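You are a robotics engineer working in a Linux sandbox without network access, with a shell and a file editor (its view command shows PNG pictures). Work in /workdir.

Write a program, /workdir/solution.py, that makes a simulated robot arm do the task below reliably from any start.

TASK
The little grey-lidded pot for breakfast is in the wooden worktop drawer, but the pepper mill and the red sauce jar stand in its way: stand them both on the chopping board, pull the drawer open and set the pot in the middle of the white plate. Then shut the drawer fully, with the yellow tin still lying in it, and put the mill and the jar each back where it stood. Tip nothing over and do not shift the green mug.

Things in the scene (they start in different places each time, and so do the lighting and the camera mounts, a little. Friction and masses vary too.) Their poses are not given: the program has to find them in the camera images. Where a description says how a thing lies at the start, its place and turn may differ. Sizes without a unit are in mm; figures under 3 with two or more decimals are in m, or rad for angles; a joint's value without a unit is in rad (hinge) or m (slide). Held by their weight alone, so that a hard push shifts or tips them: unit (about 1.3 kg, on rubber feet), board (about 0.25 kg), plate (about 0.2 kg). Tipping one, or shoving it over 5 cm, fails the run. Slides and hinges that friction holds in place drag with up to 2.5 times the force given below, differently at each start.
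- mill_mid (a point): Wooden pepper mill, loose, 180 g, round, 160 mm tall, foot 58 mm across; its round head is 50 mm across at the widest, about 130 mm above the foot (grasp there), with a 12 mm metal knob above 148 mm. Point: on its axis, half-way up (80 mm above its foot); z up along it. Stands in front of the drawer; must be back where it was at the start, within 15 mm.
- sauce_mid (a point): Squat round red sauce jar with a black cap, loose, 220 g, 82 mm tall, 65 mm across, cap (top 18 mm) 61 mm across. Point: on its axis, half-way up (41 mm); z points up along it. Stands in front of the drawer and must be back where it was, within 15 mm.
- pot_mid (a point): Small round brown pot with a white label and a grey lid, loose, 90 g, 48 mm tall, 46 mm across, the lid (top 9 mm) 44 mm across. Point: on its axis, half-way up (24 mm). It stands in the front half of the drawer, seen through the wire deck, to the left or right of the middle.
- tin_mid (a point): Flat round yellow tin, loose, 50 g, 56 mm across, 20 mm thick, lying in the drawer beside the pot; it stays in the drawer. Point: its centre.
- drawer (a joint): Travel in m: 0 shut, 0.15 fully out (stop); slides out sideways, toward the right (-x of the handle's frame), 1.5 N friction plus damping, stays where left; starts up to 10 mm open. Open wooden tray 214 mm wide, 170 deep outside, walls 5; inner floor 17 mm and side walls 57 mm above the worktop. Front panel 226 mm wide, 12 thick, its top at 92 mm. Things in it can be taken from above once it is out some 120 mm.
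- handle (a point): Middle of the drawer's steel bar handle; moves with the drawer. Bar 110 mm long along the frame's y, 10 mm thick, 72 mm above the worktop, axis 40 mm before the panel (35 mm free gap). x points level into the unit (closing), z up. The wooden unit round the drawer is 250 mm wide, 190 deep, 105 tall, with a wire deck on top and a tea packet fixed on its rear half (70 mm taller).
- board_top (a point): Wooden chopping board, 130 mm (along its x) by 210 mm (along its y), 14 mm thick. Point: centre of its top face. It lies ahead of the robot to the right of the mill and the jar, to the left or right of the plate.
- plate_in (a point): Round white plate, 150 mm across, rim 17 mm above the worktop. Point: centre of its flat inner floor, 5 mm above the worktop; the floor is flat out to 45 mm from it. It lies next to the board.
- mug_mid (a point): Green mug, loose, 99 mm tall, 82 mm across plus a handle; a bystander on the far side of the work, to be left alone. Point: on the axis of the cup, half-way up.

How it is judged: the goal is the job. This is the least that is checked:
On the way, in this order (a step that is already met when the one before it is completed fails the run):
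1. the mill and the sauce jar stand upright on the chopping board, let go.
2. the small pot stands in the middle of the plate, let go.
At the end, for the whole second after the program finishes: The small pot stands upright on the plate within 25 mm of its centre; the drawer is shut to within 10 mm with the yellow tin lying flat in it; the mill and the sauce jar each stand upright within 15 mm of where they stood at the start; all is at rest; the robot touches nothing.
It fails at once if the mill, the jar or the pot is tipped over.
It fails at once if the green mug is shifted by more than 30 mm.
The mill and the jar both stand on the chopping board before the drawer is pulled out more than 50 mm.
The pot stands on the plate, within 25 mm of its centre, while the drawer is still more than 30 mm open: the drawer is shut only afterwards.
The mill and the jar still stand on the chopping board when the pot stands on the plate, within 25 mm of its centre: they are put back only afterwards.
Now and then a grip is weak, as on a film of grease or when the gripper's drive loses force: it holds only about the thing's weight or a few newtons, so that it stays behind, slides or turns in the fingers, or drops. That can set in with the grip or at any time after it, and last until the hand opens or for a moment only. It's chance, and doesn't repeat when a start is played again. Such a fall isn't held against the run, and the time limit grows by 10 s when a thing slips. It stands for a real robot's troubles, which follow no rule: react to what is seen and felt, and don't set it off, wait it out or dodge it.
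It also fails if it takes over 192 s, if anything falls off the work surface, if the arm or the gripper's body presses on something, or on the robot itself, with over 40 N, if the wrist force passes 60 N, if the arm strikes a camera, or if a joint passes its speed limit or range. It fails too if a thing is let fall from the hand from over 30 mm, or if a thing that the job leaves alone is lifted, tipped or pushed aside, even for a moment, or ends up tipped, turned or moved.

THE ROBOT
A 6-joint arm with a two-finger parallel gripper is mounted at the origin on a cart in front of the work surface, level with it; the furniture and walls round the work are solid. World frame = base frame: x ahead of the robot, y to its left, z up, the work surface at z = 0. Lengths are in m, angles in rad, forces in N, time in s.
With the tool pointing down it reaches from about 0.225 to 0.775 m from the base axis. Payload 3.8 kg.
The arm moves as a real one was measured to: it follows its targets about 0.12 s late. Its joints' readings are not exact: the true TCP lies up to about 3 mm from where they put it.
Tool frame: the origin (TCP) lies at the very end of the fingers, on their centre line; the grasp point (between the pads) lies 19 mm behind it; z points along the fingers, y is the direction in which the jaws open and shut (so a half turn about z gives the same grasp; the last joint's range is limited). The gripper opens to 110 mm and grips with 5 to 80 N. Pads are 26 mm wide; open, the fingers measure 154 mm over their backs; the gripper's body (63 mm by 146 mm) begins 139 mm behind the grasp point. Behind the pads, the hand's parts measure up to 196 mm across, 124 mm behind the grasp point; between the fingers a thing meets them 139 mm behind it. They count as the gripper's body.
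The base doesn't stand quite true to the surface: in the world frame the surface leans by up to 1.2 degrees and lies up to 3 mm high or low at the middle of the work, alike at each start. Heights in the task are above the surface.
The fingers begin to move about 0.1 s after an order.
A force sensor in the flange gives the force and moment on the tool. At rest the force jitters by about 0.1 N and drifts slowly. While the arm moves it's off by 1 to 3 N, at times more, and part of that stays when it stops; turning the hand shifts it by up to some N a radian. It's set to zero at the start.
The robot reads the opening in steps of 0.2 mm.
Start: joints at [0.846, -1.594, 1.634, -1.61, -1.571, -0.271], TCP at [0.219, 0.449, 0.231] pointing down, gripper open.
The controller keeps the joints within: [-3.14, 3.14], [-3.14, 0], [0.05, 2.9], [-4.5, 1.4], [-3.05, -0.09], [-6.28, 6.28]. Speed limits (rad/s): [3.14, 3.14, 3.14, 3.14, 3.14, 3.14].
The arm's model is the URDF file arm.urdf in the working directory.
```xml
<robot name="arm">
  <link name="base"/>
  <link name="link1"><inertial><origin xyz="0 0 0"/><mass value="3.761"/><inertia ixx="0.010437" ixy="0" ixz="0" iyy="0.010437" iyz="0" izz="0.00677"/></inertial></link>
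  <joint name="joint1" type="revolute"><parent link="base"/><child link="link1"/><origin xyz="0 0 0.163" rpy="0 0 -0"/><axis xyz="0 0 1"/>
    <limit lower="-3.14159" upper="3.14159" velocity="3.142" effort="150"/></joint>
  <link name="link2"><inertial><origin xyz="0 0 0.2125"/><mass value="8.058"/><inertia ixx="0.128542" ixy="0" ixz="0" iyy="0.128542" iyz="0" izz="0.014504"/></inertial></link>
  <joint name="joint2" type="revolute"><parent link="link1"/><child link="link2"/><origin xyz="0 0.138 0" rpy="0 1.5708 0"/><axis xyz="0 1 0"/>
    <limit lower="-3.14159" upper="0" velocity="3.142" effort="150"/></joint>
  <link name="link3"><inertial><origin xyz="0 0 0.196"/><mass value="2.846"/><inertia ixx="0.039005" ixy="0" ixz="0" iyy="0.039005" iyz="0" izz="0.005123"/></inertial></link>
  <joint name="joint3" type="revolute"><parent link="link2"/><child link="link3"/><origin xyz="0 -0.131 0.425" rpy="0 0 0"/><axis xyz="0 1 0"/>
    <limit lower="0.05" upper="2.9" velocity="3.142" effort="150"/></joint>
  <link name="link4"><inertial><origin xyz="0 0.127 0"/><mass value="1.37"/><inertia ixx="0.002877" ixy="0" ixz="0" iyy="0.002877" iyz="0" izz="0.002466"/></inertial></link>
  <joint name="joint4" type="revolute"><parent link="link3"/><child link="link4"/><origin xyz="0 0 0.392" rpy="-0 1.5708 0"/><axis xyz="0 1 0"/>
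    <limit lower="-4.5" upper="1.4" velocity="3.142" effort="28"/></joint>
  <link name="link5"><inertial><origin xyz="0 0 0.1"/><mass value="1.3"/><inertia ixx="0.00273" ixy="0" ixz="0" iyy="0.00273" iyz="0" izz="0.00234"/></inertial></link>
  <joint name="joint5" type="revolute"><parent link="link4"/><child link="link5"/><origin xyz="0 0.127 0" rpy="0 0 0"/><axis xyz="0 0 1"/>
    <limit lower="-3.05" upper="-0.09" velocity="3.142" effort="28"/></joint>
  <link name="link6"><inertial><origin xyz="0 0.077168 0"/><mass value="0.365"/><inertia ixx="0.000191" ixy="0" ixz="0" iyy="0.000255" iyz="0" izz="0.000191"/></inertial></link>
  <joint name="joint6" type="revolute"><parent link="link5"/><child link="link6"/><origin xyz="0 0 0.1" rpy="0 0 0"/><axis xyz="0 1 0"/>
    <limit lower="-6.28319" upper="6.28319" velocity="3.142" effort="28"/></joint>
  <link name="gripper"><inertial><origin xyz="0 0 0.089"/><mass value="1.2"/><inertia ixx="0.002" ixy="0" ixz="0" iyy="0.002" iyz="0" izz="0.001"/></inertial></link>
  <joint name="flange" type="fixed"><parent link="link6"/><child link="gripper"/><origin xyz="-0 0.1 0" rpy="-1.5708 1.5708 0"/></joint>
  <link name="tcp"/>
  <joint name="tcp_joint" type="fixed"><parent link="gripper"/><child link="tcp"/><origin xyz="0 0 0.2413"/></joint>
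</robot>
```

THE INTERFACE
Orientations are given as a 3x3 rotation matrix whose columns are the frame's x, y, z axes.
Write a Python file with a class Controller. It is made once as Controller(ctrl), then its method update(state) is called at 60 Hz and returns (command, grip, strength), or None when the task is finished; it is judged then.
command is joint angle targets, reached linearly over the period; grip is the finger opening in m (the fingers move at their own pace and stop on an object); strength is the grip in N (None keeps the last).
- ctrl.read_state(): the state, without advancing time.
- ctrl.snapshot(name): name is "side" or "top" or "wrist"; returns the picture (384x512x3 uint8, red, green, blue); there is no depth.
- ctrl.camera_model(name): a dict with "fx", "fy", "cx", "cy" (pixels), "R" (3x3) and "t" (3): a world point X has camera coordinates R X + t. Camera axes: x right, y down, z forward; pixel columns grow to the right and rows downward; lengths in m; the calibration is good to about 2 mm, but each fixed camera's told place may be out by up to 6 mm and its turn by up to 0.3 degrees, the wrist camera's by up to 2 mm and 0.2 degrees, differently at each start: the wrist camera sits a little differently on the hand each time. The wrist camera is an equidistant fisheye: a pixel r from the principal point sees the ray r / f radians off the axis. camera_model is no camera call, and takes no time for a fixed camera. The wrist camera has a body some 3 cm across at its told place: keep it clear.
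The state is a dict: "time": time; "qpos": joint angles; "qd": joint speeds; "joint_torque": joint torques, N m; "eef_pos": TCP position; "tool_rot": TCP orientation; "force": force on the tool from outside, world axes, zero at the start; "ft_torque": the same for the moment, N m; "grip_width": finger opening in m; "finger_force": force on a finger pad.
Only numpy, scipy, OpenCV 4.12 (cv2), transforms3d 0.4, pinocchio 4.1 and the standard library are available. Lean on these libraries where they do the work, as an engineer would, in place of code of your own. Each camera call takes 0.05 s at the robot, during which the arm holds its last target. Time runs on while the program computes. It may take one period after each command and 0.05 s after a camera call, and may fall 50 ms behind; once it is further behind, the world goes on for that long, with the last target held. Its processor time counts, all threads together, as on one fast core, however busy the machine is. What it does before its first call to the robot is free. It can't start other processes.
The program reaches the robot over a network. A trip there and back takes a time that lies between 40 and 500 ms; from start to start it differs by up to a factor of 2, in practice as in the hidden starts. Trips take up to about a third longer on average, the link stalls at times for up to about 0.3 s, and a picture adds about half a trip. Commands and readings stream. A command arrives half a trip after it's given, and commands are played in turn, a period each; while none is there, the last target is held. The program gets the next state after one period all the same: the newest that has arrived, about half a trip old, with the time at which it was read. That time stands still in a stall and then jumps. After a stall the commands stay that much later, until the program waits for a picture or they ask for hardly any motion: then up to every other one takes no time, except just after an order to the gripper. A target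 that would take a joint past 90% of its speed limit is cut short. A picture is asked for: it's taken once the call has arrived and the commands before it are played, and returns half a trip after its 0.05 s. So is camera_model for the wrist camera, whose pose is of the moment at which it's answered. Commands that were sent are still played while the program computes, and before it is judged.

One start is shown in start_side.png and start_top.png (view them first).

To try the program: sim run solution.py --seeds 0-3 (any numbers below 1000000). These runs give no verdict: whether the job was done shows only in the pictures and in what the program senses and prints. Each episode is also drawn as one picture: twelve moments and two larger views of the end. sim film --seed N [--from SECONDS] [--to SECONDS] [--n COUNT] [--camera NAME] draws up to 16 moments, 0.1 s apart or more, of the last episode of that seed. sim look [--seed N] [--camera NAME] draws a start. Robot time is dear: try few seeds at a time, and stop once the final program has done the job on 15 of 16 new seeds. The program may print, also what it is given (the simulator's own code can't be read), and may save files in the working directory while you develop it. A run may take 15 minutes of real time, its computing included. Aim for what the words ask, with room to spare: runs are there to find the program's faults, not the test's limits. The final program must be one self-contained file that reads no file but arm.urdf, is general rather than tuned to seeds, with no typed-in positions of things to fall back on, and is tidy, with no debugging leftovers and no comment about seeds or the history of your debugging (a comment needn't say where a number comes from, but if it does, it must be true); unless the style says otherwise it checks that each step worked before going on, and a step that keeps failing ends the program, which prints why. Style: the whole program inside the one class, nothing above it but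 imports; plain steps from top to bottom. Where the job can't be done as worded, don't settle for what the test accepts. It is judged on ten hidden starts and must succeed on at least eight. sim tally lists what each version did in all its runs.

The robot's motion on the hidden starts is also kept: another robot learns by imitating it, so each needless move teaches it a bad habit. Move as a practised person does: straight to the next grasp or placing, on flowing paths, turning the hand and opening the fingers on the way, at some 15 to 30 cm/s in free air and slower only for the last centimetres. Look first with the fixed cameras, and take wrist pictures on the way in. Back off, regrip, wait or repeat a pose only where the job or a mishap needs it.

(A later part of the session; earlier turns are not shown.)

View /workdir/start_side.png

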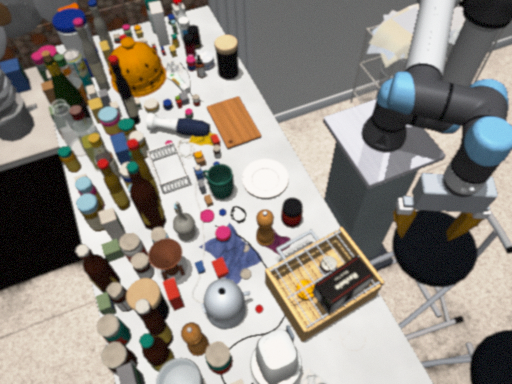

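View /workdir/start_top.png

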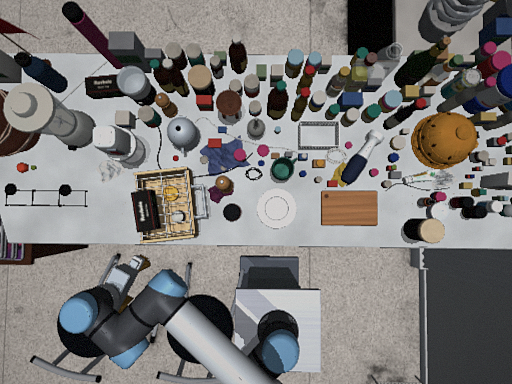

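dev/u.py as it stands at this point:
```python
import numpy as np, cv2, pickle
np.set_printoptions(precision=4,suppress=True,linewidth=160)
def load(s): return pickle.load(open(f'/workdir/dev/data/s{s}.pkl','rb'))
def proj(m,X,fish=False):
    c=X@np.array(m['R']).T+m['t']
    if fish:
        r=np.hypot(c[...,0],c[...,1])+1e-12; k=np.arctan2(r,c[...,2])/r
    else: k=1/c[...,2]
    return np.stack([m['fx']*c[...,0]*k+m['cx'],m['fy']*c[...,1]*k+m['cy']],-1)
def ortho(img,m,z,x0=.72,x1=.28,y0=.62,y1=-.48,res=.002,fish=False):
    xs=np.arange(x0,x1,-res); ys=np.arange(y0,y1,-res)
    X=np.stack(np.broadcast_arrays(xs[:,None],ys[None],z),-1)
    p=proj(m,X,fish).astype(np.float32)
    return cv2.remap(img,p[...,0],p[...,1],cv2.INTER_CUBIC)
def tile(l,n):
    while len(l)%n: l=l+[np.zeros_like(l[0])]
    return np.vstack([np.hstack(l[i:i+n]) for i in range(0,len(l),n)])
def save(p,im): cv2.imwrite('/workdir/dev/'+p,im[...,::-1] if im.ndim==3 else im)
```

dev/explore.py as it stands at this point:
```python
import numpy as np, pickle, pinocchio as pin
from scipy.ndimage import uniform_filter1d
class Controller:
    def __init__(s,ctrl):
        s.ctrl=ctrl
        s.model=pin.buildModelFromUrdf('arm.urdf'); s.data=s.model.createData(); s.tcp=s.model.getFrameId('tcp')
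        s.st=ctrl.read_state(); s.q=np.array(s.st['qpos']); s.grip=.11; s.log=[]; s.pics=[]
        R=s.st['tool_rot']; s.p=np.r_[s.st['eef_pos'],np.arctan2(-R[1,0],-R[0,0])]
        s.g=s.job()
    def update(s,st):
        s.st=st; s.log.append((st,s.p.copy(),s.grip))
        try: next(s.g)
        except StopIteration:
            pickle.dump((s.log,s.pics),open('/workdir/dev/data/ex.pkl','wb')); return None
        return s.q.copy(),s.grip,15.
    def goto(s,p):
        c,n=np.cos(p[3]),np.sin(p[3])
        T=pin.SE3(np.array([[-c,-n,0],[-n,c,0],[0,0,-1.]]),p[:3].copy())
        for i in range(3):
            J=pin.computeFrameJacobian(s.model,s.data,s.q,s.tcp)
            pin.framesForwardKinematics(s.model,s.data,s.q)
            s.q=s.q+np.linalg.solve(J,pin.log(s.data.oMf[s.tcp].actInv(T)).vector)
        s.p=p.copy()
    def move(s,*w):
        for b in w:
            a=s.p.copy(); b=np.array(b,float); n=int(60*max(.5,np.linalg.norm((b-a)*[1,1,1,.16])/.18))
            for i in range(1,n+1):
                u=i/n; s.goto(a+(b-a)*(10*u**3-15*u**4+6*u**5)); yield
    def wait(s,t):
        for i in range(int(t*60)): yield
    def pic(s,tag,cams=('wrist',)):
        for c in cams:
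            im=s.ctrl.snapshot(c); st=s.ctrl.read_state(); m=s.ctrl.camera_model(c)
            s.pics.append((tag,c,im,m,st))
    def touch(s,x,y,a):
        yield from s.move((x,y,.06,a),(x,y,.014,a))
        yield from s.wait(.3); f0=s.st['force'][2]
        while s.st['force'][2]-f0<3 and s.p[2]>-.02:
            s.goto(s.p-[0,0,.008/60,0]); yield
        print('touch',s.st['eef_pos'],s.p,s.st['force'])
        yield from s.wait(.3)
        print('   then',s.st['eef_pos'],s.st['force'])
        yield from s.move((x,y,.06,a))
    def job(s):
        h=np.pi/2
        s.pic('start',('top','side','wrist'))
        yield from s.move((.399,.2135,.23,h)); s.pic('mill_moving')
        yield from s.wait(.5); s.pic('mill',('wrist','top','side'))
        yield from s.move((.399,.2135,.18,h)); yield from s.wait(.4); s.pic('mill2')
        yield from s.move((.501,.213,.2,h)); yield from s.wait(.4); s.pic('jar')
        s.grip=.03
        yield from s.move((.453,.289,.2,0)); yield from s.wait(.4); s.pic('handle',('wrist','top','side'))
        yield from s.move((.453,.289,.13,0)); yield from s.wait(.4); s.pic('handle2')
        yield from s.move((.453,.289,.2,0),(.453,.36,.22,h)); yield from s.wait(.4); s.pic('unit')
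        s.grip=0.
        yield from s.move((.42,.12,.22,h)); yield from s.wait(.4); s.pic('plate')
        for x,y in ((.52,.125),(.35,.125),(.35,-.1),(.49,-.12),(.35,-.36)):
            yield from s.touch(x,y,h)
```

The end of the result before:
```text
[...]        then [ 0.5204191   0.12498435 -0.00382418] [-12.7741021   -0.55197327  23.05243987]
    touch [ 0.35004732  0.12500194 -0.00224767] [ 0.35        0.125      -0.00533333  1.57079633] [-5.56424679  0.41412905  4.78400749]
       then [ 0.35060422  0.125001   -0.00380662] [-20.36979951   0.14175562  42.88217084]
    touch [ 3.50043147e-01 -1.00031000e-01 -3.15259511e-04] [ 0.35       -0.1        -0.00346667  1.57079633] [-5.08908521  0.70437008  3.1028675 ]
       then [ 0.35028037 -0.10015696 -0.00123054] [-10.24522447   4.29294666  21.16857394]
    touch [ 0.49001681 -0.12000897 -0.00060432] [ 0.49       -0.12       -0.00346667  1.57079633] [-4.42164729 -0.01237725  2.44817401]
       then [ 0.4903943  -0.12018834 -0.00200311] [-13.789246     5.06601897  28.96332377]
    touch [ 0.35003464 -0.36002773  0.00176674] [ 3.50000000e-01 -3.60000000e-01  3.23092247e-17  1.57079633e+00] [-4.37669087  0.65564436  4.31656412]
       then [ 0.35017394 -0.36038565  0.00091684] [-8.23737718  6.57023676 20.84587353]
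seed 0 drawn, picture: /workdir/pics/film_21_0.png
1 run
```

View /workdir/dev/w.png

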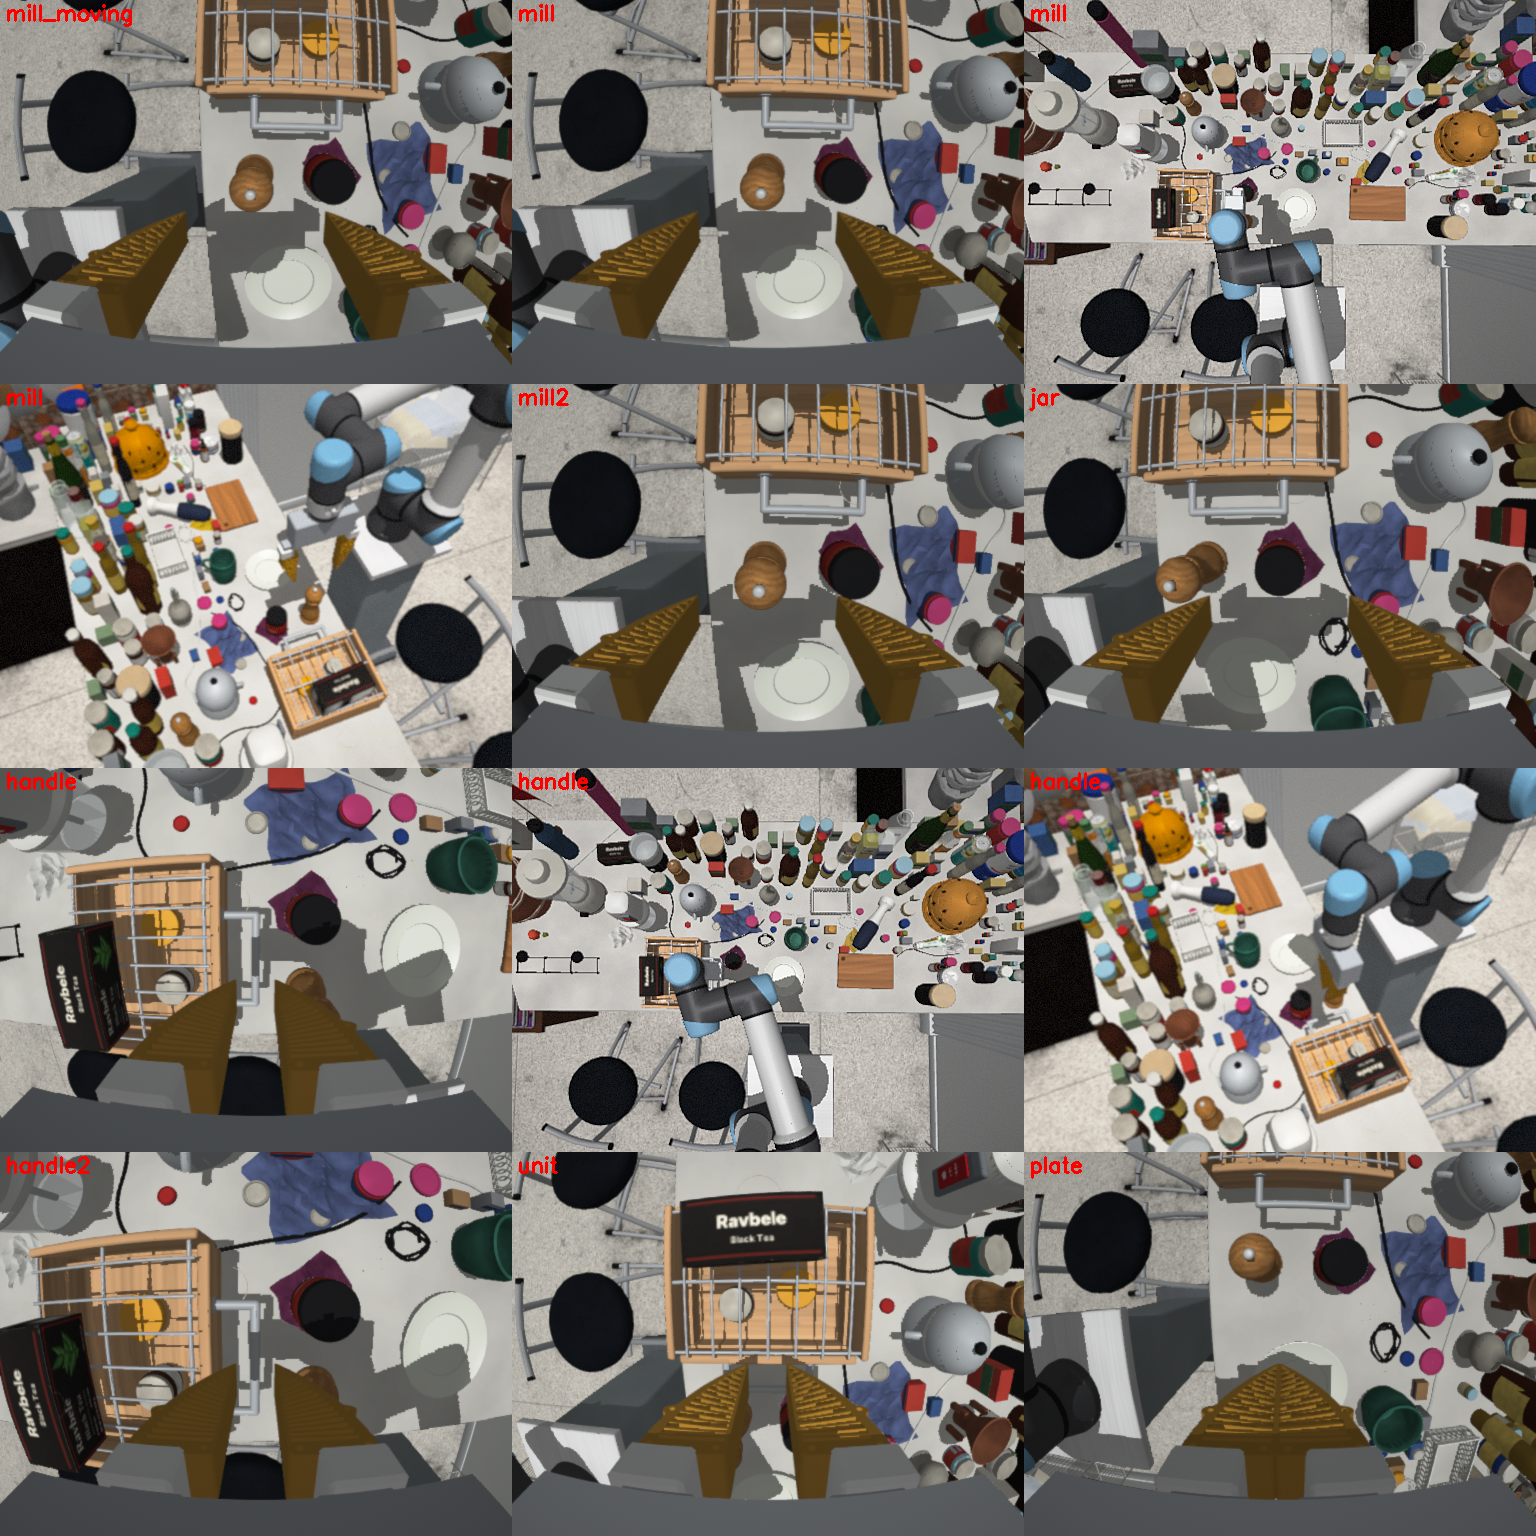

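```bash
cd /workdir/dev; cat > a1.py <<'E'
from u import *
log,pics=pickle.load(open('data/ex.pkl','rb'))
t=np.array([l[0]['time'] for l in log]); P=np.array([l[0]['eef_pos'] for l in log]); F=np.array([l[0]['force'] for l in log]); C=np.array([l[1] for l in log]); W=np.array([l[0]['grip_width'] for l in log]); G=np.array([l[2] for l in log])
def plot(name,series,t,H=220,Wd=1800):
    ims=[]
    for ys in series:
        im=np.full((H,Wd,3),255,np.uint8); lo=min(y.min() for y in ys); hi=max(y.max() for y in ys)
        for y,c in zip(ys,[(255,0,0),(0,160,0),(0,0,255),(0,0,0)]):
            p=np.c_[(t-t[0])/(t[-1]-t[0])*Wd,(hi-y)/(hi-lo+1e-9)*(H-10)+5].astype(np.int32); cv2.polylines(im,[p],False,c,1)
        cv2.putText(im,f'{lo:.3f}..{hi:.3f}',(5,15),0,.5,(0,0,0)); im[-1]=0
        for k in range(int(t[0])+1,int(t[-1])+1):
            x=int((k-t[0])/(t[-1]-t[0])*Wd); cv2.putText(im,str(k),(x,H-3),0,.35,(0,0,0))
        ims.append(im)
    save(name,np.vstack(ims))
if __name__=='__main__':
  plot('p.png',[P.T,np.clip(F,-7,7).T,[W,G]],t,H=300)
  for i in range(1,len(t)):
    if F[i,2]>12 and F[i-25:i,2].max()<=12:
        print('contact',P[i,:2]); print(np.c_[t,P[:,2]*1e3,C[:,2]*1e3,F][i-22:i+6:2])
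  for tag,c,im,m,st in pics:
    if c=='wrist':
        R=st['tool_rot']; print(tag,st['time'],R.T@(-m['R'].T@m['t']-st['eef_pos']),st['eef_pos'],st['qd'])
  print(m['R']@R)
  i=np.argmax(G<.1); print(np.c_[t,W,G][i:i+60:3])
E
python3 a1.py
```

View /workdir/dev/p.png

View /workdir/pics/film_21_0.png

```text
contact [0.5203 0.125 ]
[[ 18.1083  -1.5058  -3.6     -3.9734   0.1017   0.2053]
 [ 18.1417  -1.7702  -3.8667  -4.2193  -0.1274   0.512 ]
 [ 18.1833  -2.0627  -4.1333  -3.9454  -0.3059  -0.0785]
 [ 18.2167  -2.368   -4.4     -4.1026  -0.4013   0.1671]
 [ 18.25    -2.6064  -4.6667  -4.5562  -0.3642   1.2235]
 [ 18.275   -2.7559  -4.9333  -4.7446  -0.1055   3.0625]
 [ 18.3167  -3.0021  -4.9333  -5.7336  -0.3092   6.4289]
 [ 18.3417  -3.1045  -4.9333  -6.5505  -0.4097   8.4158]
 [ 18.375   -3.2453  -4.9333  -7.6442  -0.0633  11.3035]
 [ 18.375   -3.2453  -4.9333  -7.6442  -0.0633  11.3035]
 [ 18.375   -3.2453  -4.9333  -7.6442  -0.0633  11.3035]
 [ 18.4833  -3.7017  -4.9333 -11.3759  -0.6689  19.8196]
 [ 18.5167  -3.7847  -4.9333 -12.1011  -0.5784  21.7192]
 [ 18.5333  -3.8064  -4.9333 -12.3393  -0.544   22.3295]]
contact [0.3502 0.125 ]
[[ 22.9333   0.0747  -2.9333  -4.1514   0.7054   0.3129]
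 [ 22.9583  -0.1689  -3.2     -4.4259   0.4733   0.0516]
 [ 22.9917  -0.3993  -3.4667  -4.2186   0.3338   0.205 ]
 [ 23.0333  -0.7629  -3.7333  -4.2067   0.0347   0.4777]
 [ 23.0583  -0.9637  -4.      -4.2797  -0.3238   0.6103]
 [ 23.1     -1.283   -4.2667  -4.113    0.2174   0.4202]
 [ 23.125   -1.5026  -4.5333  -4.1549  -0.0912   0.757 ]
 [ 23.1583  -1.7654  -4.8     -4.2738   0.1177   0.4332]
 [ 23.1833  -1.957   -5.0667  -4.5507   0.026    0.985 ]
 [ 23.225   -2.2477  -5.3333  -5.5642   0.4141   4.784 ]
 [ 23.2667  -2.4905  -5.3333  -6.6658   0.0154   8.8466]
 [ 23.3     -2.6599  -5.3333  -7.9269   0.1332  12.6312]
 [ 23.325   -2.8067  -5.3333  -9.1561   0.1334  15.2166]
 [ 23.3583  -2.9757  -5.3333 -10.41     0.0903  19.2785]]
contact [ 0.3502 -0.1001]
[[27.9833  1.8154 -1.2    -4.3668 -0.1746  0.2337]
 [28.0167  1.5851 -1.4667 -4.0772  0.2529  0.2087]
 [28.05    1.3102 -1.7333 -4.2253 -0.006   0.6812]
 [28.0833  1.0437 -2.     -3.6408  0.0107  0.3612]
 [28.1167  0.7941 -2.2667 -4.3024  0.1087  0.4247]
 [28.15    0.5363 -2.5333 -3.737   0.0626 -0.2672]
 [28.1833  0.2349 -2.8    -4.1529  0.0457  0.1065]
 [28.2167 -0.0217 -3.0667 -4.4577  0.3924  0.3974]
 [28.25   -0.2743 -3.3333 -4.5806  0.1674  2.386 ]
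 [28.275  -0.4457 -3.4667 -5.3446  0.7511  4.8476]
 [28.3167 -0.6523 -3.4667 -6.4864  1.9335  9.1366]
 [28.35   -0.8646 -3.4667 -7.4213  2.3476 12.7338]
 [28.3833 -1.0208 -3.4667 -8.33    3.1978 16.7349]
 [28.4    -1.1334 -3.4667 -9.2123  3.6527 18.8505]]
contact [ 0.4902 -0.1201]
[[ 32.6      1.2408  -1.6     -4.0685  -0.2762   0.5656]
 [ 32.6333   0.9752  -1.8667  -3.6448  -0.4669   0.3683]
 [ 32.6667   0.7481  -2.1333  -3.7959  -0.3404   0.1975]
 [ 32.7      0.4615  -2.4     -3.7152  -0.0246   0.5895]
 [ 32.7333   0.1927  -2.6667  -3.9359  -0.0947   0.5055]
 [ 32.7667  -0.0713  -2.9333  -3.6066  -0.0015   0.499 ]
 [ 32.7917  -0.3035  -3.2     -4.3299  -0.284    1.0292]
 [ 32.8333  -0.6043  -3.4667  -4.4216  -0.0124   2.4482]
 [ 32.8667  -0.8193  -3.4667  -4.9198   0.4369   5.0822]
 [ 32.9     -0.9898  -3.4667  -6.1668   1.0525   7.9405]
 [ 32.9333  -1.1429  -3.4667  -7.1713   1.1434  10.7547]
 [ 32.9667  -1.3187  -3.4667  -8.2172   1.7852  13.4087]
 [ 33.      -1.4405  -3.4667  -9.4248   2.4251  16.8727]
 [ 33.0333  -1.571   -3.4667 -10.5975   3.0043  19.7424]]
contact [ 0.3501 -0.3602]
[[37.4417  3.8483  2.1333 -3.861  -0.3224  0.3339]
 [37.4833  3.5273  1.8667 -3.9446 -0.5414  0.2898]
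 [37.5167  3.2572  1.6    -3.7711 -0.499   0.3274]
 [37.5417  3.0223  1.3333 -3.6933 -0.6168  0.2368]
 [37.5833  2.738   1.0667 -3.8304 -0.2764  0.2648]
 [37.6167  2.4666  0.8    -3.765  -0.3532  0.1413]
 [37.6417  2.247   0.5333 -3.9651 -0.3734  0.3301]
 [37.6833  1.9642  0.2667 -4.2255  0.016   2.3593]
 [37.7083  1.7667  0.     -4.3767  0.6556  4.3166]
 [37.75    1.5595  0.     -4.959   1.4137  7.7792]
 [37.775   1.4624  0.     -5.6698  2.2547  9.973 ]
 [37.8167  1.2413  0.     -6.372   3.6424 13.5311]
 [37.85    1.118   0.     -7.1361  4.5121 16.6854]
 [37.8833  1.0565  0.     -7.8553  5.4518 18.7969]]
start 0.4583 [-0.0801 -0.005  -0.2211] [0.2192 0.4494 0.2311] [ 0.002  -0.0024 -0.0003 -0.0013  0.0026  0.0028]
mill_moving 2.4083 [-0.0798 -0.0051 -0.2211] [0.3988 0.2139 0.23  ] [-0.0175  0.0031 -0.0013 -0.0017  0.0006 -0.0279]
mill 3.1417 [-0.0801 -0.005  -0.2212] [0.399  0.2135 0.23  ] [-0.001   0.001   0.0019  0.0011 -0.0021  0.0002]
mill2 4.6083 [-0.0801 -0.005  -0.2211] [0.399  0.2135 0.18  ] [ 0.0001 -0.0012 -0.0014  0.0007 -0.0009  0.0012]
jar 5.8417 [-0.0801 -0.005  -0.2211] [0.501 0.213 0.2  ] [-0.0005 -0.0009  0.0016 -0.0009  0.0003 -0.0021]
handle 7.9583 [-0.0801 -0.005  -0.2211] [0.453 0.289 0.2  ] [ 0.0004 -0.0009  0.0018  0.     -0.0005  0.    ]
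handle2 9.4167 [-0.0801 -0.005  -0.2211] [0.453 0.289 0.13 ] [ 0.0006  0.0001  0.0029 -0.0018  0.0001  0.0006]
unit 12.0417 [-0.0801 -0.005  -0.2211] [0.453 0.36  0.22 ] [ 0.0004 -0.0008  0.0005 -0.002  -0.0024 -0.0015]
plate 14.0083 [-0.0801 -0.005  -0.2211] [0.42 0.12 0.22] [-0.0018 -0.0016 -0.     -0.0031 -0.0011  0.0005]
[[-0.0008 -1.     -0.0006]
 [ 0.9709 -0.0007 -0.2393]
 [ 0.2393 -0.0008  0.9709]]
[[5.925  0.11   0.03  ]
 [5.975  0.11   0.03  ]
 [6.025  0.11   0.03  ]
 [6.075  0.11   0.03  ]
 [6.1167 0.1032 0.03  ]
 [6.175  0.084  0.03  ]
 [6.2083 0.0711 0.03  ]
 [6.2667 0.0475 0.03  ]
 [6.325  0.0352 0.03  ]
 [6.3667 0.0321 0.03  ]
 [6.4167 0.0308 0.03  ]
 [6.4667 0.0304 0.03  ]
 [6.5167 0.0301 0.03  ]
 [6.575  0.0299 0.03  ]
 [6.625  0.0299 0.03  ]
 [6.6583 0.0299 0.03  ]
 [6.725  0.0299 0.03  ]
 [6.775  0.0299 0.03  ]
 [6.825  0.0299 0.03  ]
 [6.875  0.0299 0.03  ]]
```

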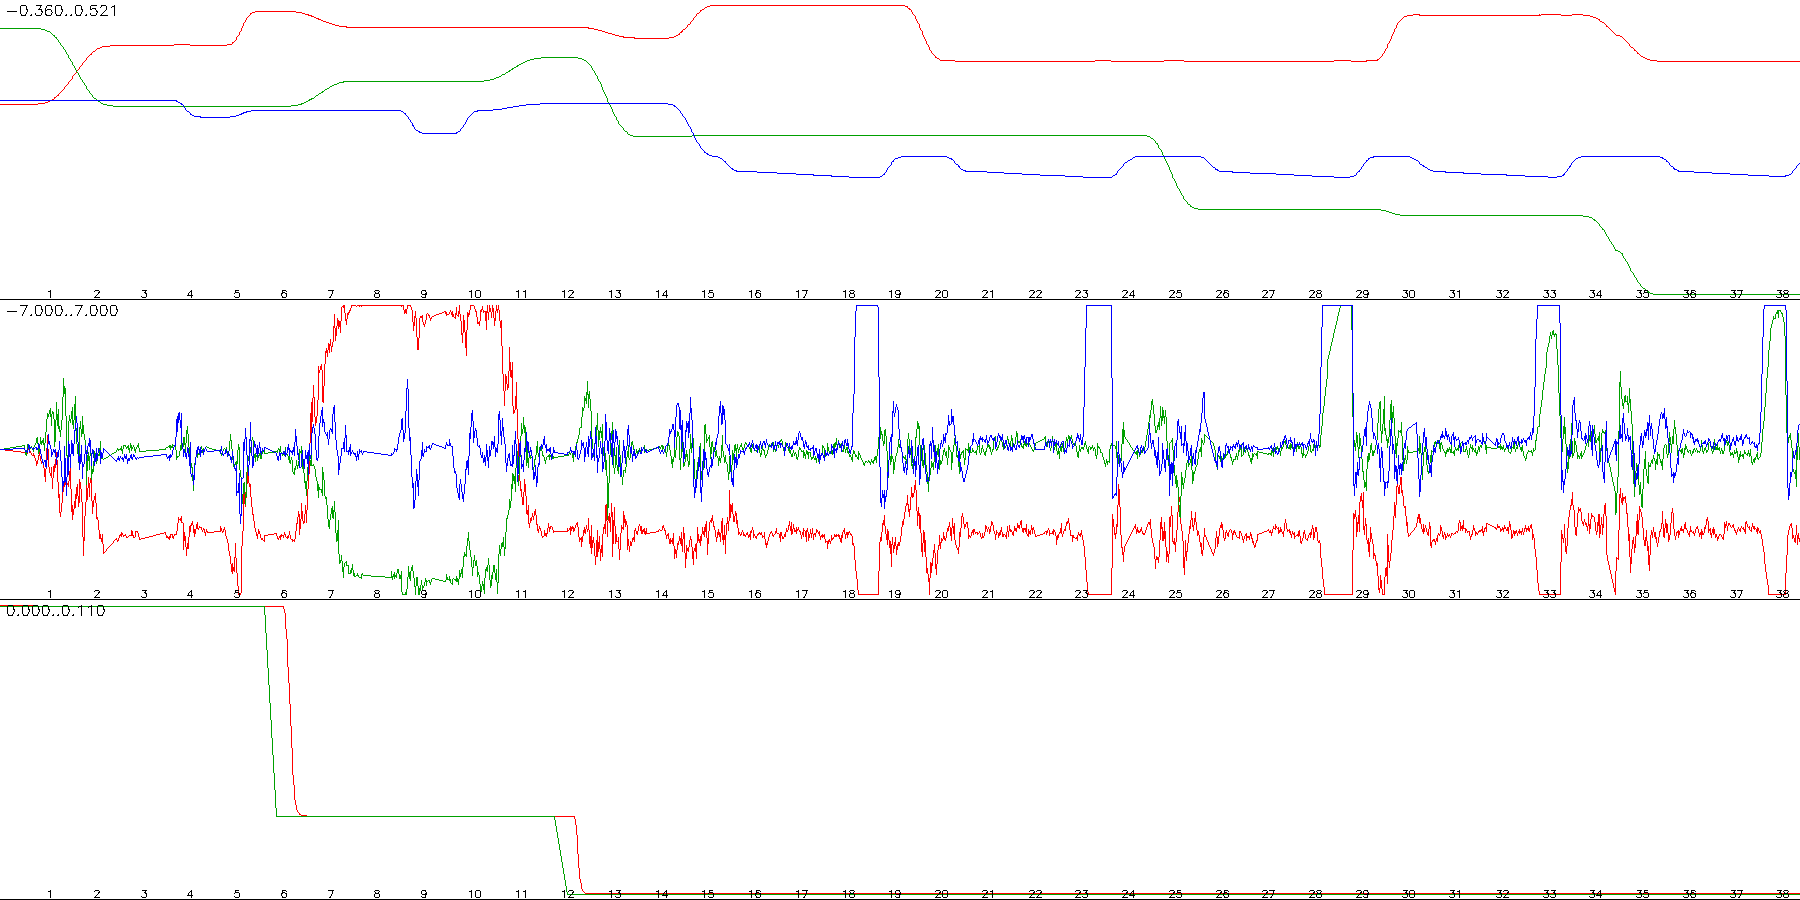

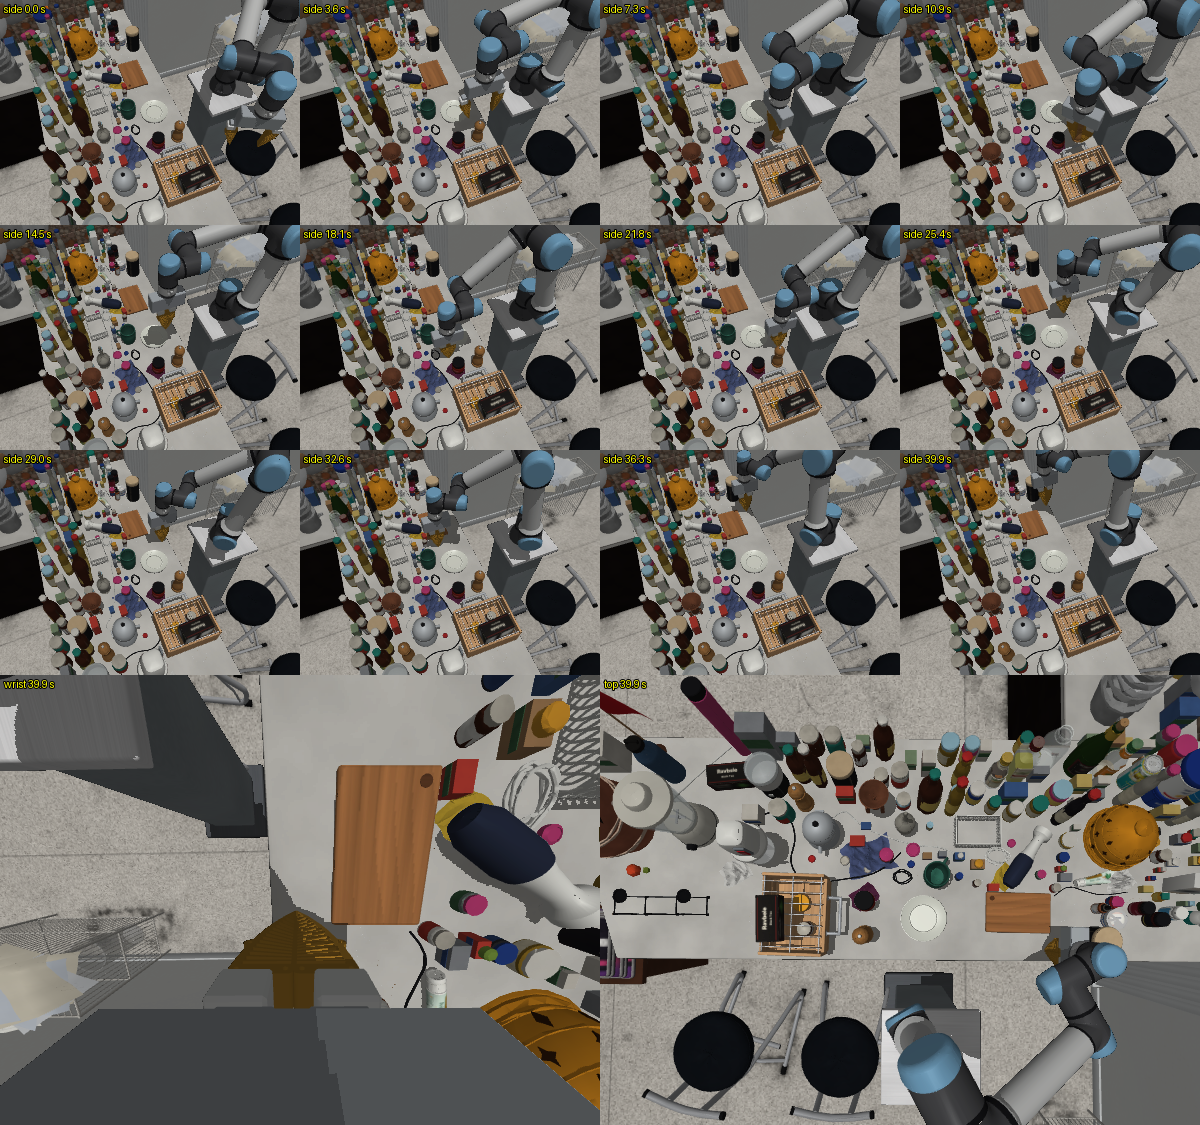

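```bash
cd /workdir/dev; cat >> u.py <<'E'
def surf():
    n=np.array([.003,.0085,1.]); n/=np.linalg.norm(n)
    x=np.array([1,0,0.])-n[0]*n; x/=np.linalg.norm(x)
    return np.c_[x,np.cross(n,x),n],np.array([0,0,.0001])
def tos(m):
    R,t=surf(); m=dict(m); m['t']=m['R']@t+m['t']; m['R']=m['R']@R; return m
E
cat > a2.py <<'E'
from u import *
log,pics=pickle.load(open('data/ex.pkl','rb'))
D={t:(im,tos(m)) for t,c,im,m,st in pics if c=='wrist'}
l=[]
for tag,z in (('unit',.175),('unit',.105),('handle',.105),('mill2',.092),('handle2',.092),('handle2',.072)):
    o=ortho(*D[tag],z,x0=.61,x1=.31,y0=.56,y1=.26,res=.0005,fish=True)
    for k in range(0,600,40):
        cv2.line(o,(k,0),(k,8),(255,0,0)); cv2.putText(o,str(560-k//2),(k,20),0,.35,(255,0,0))
        cv2.line(o,(0,k),(8,k),(255,0,0)); cv2.putText(o,str(610-k//2),(10,k),0,.35,(255,0,0))
    cv2.putText(o,f'{tag} {z}',(300,590),0,.7,(255,0,0),2); l.append(o)
save('w.png',tile(l,3))
E
python3 a2.py
```

View /workdir/dev/w.png

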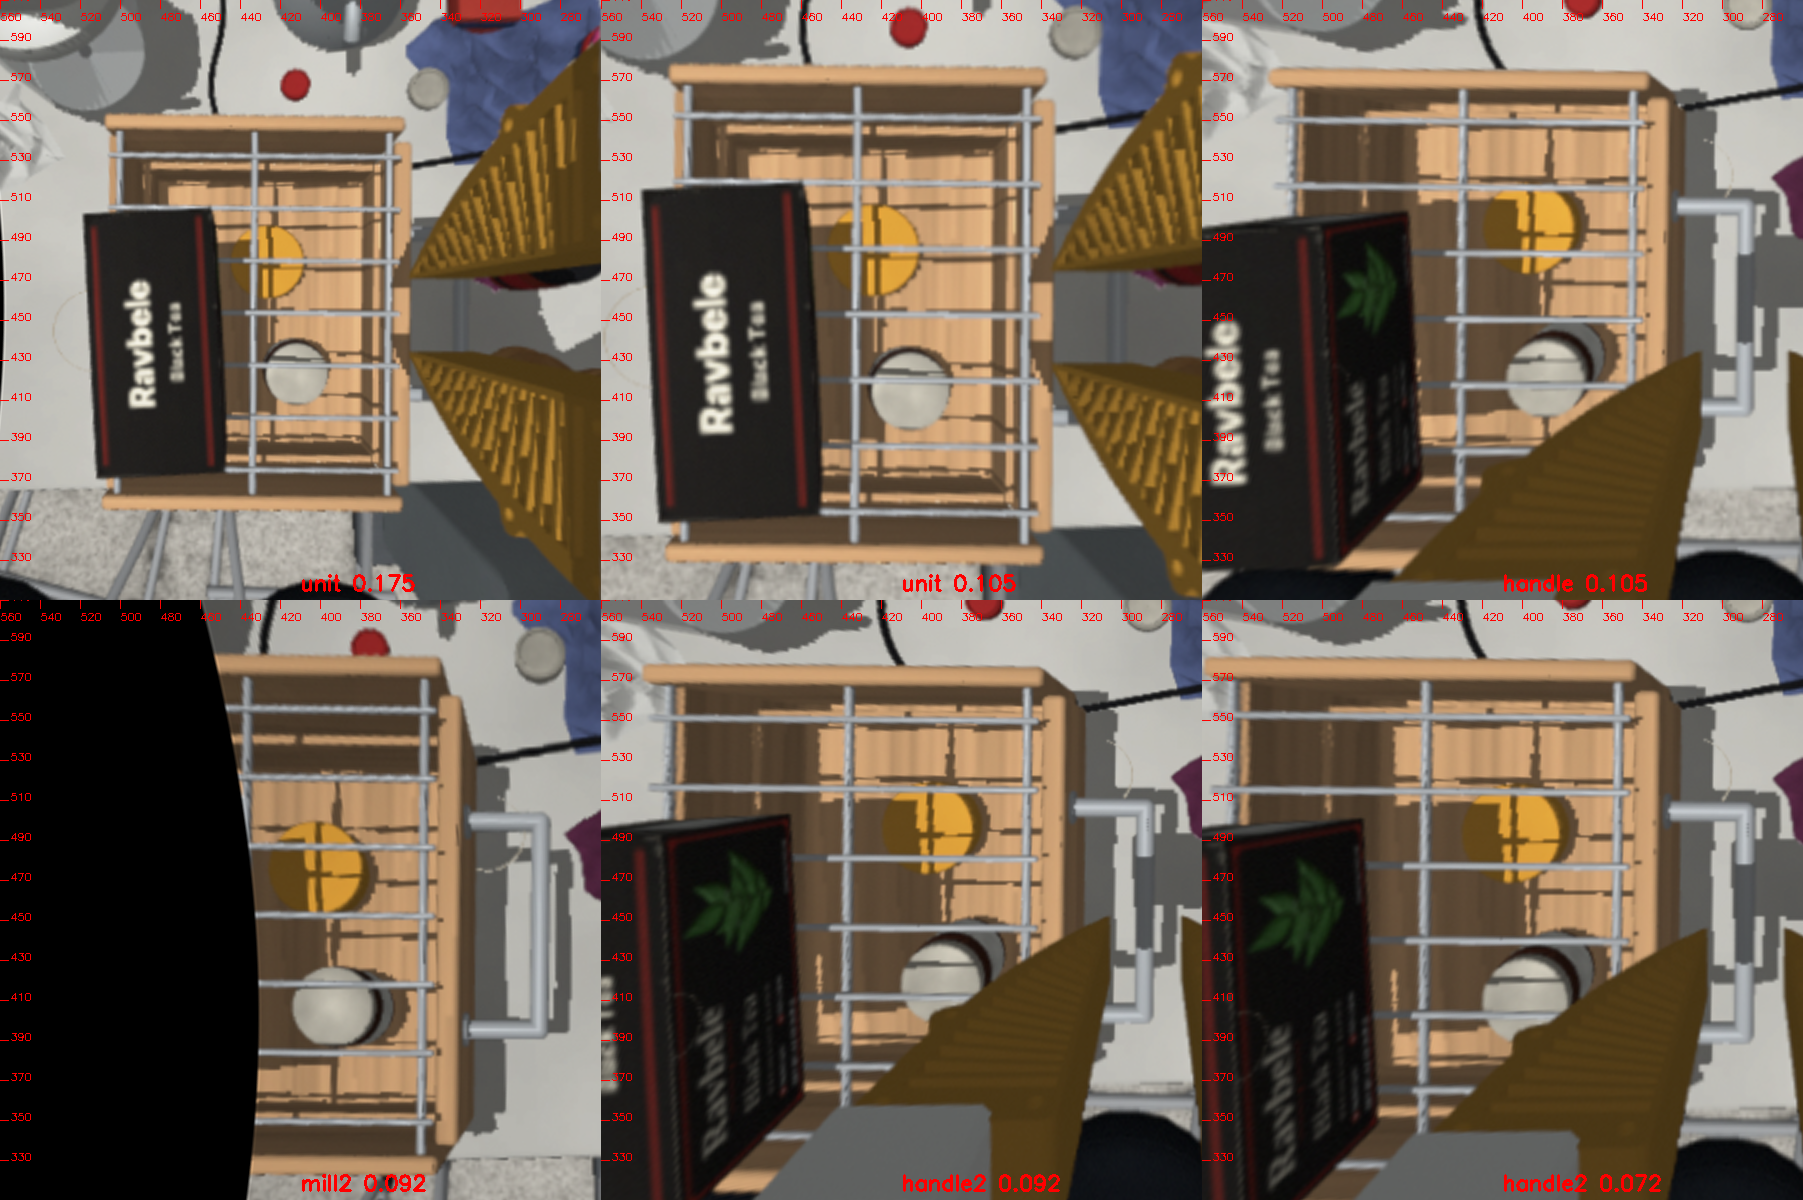

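```bash
cd /workdir/dev; cat > a3.py <<'E'
from u import *
log,pics=pickle.load(open('data/ex.pkl','rb'))
D={t:(im,tos(m)) for t,c,im,m,st in pics if c=='wrist'}
def cr(im,x,y,h=55): return cv2.resize(im[y-h:y+h,x-h:x+h],(440,440),interpolation=cv2.INTER_CUBIC)
l=[cr(D['mill2'][0],250,195),cr(D['jar'][0],165,185),cr(D['mill2'][0],335,180),cr(D['handle2'][0],160,235)]
l+=[cr(load(s)['wrist'],455,y) for s,y in ((5,235),(12,220),(7,230),(2,245))]
l+=[cr(load(s)['top'],x,y,30) for s,x,y in ((6,385,205),(4,375,215),(15,275,205),(2,180,195))]
save('w.png',tile(l,4))
E
python3 a3.py
```

View /workdir/dev/w.png

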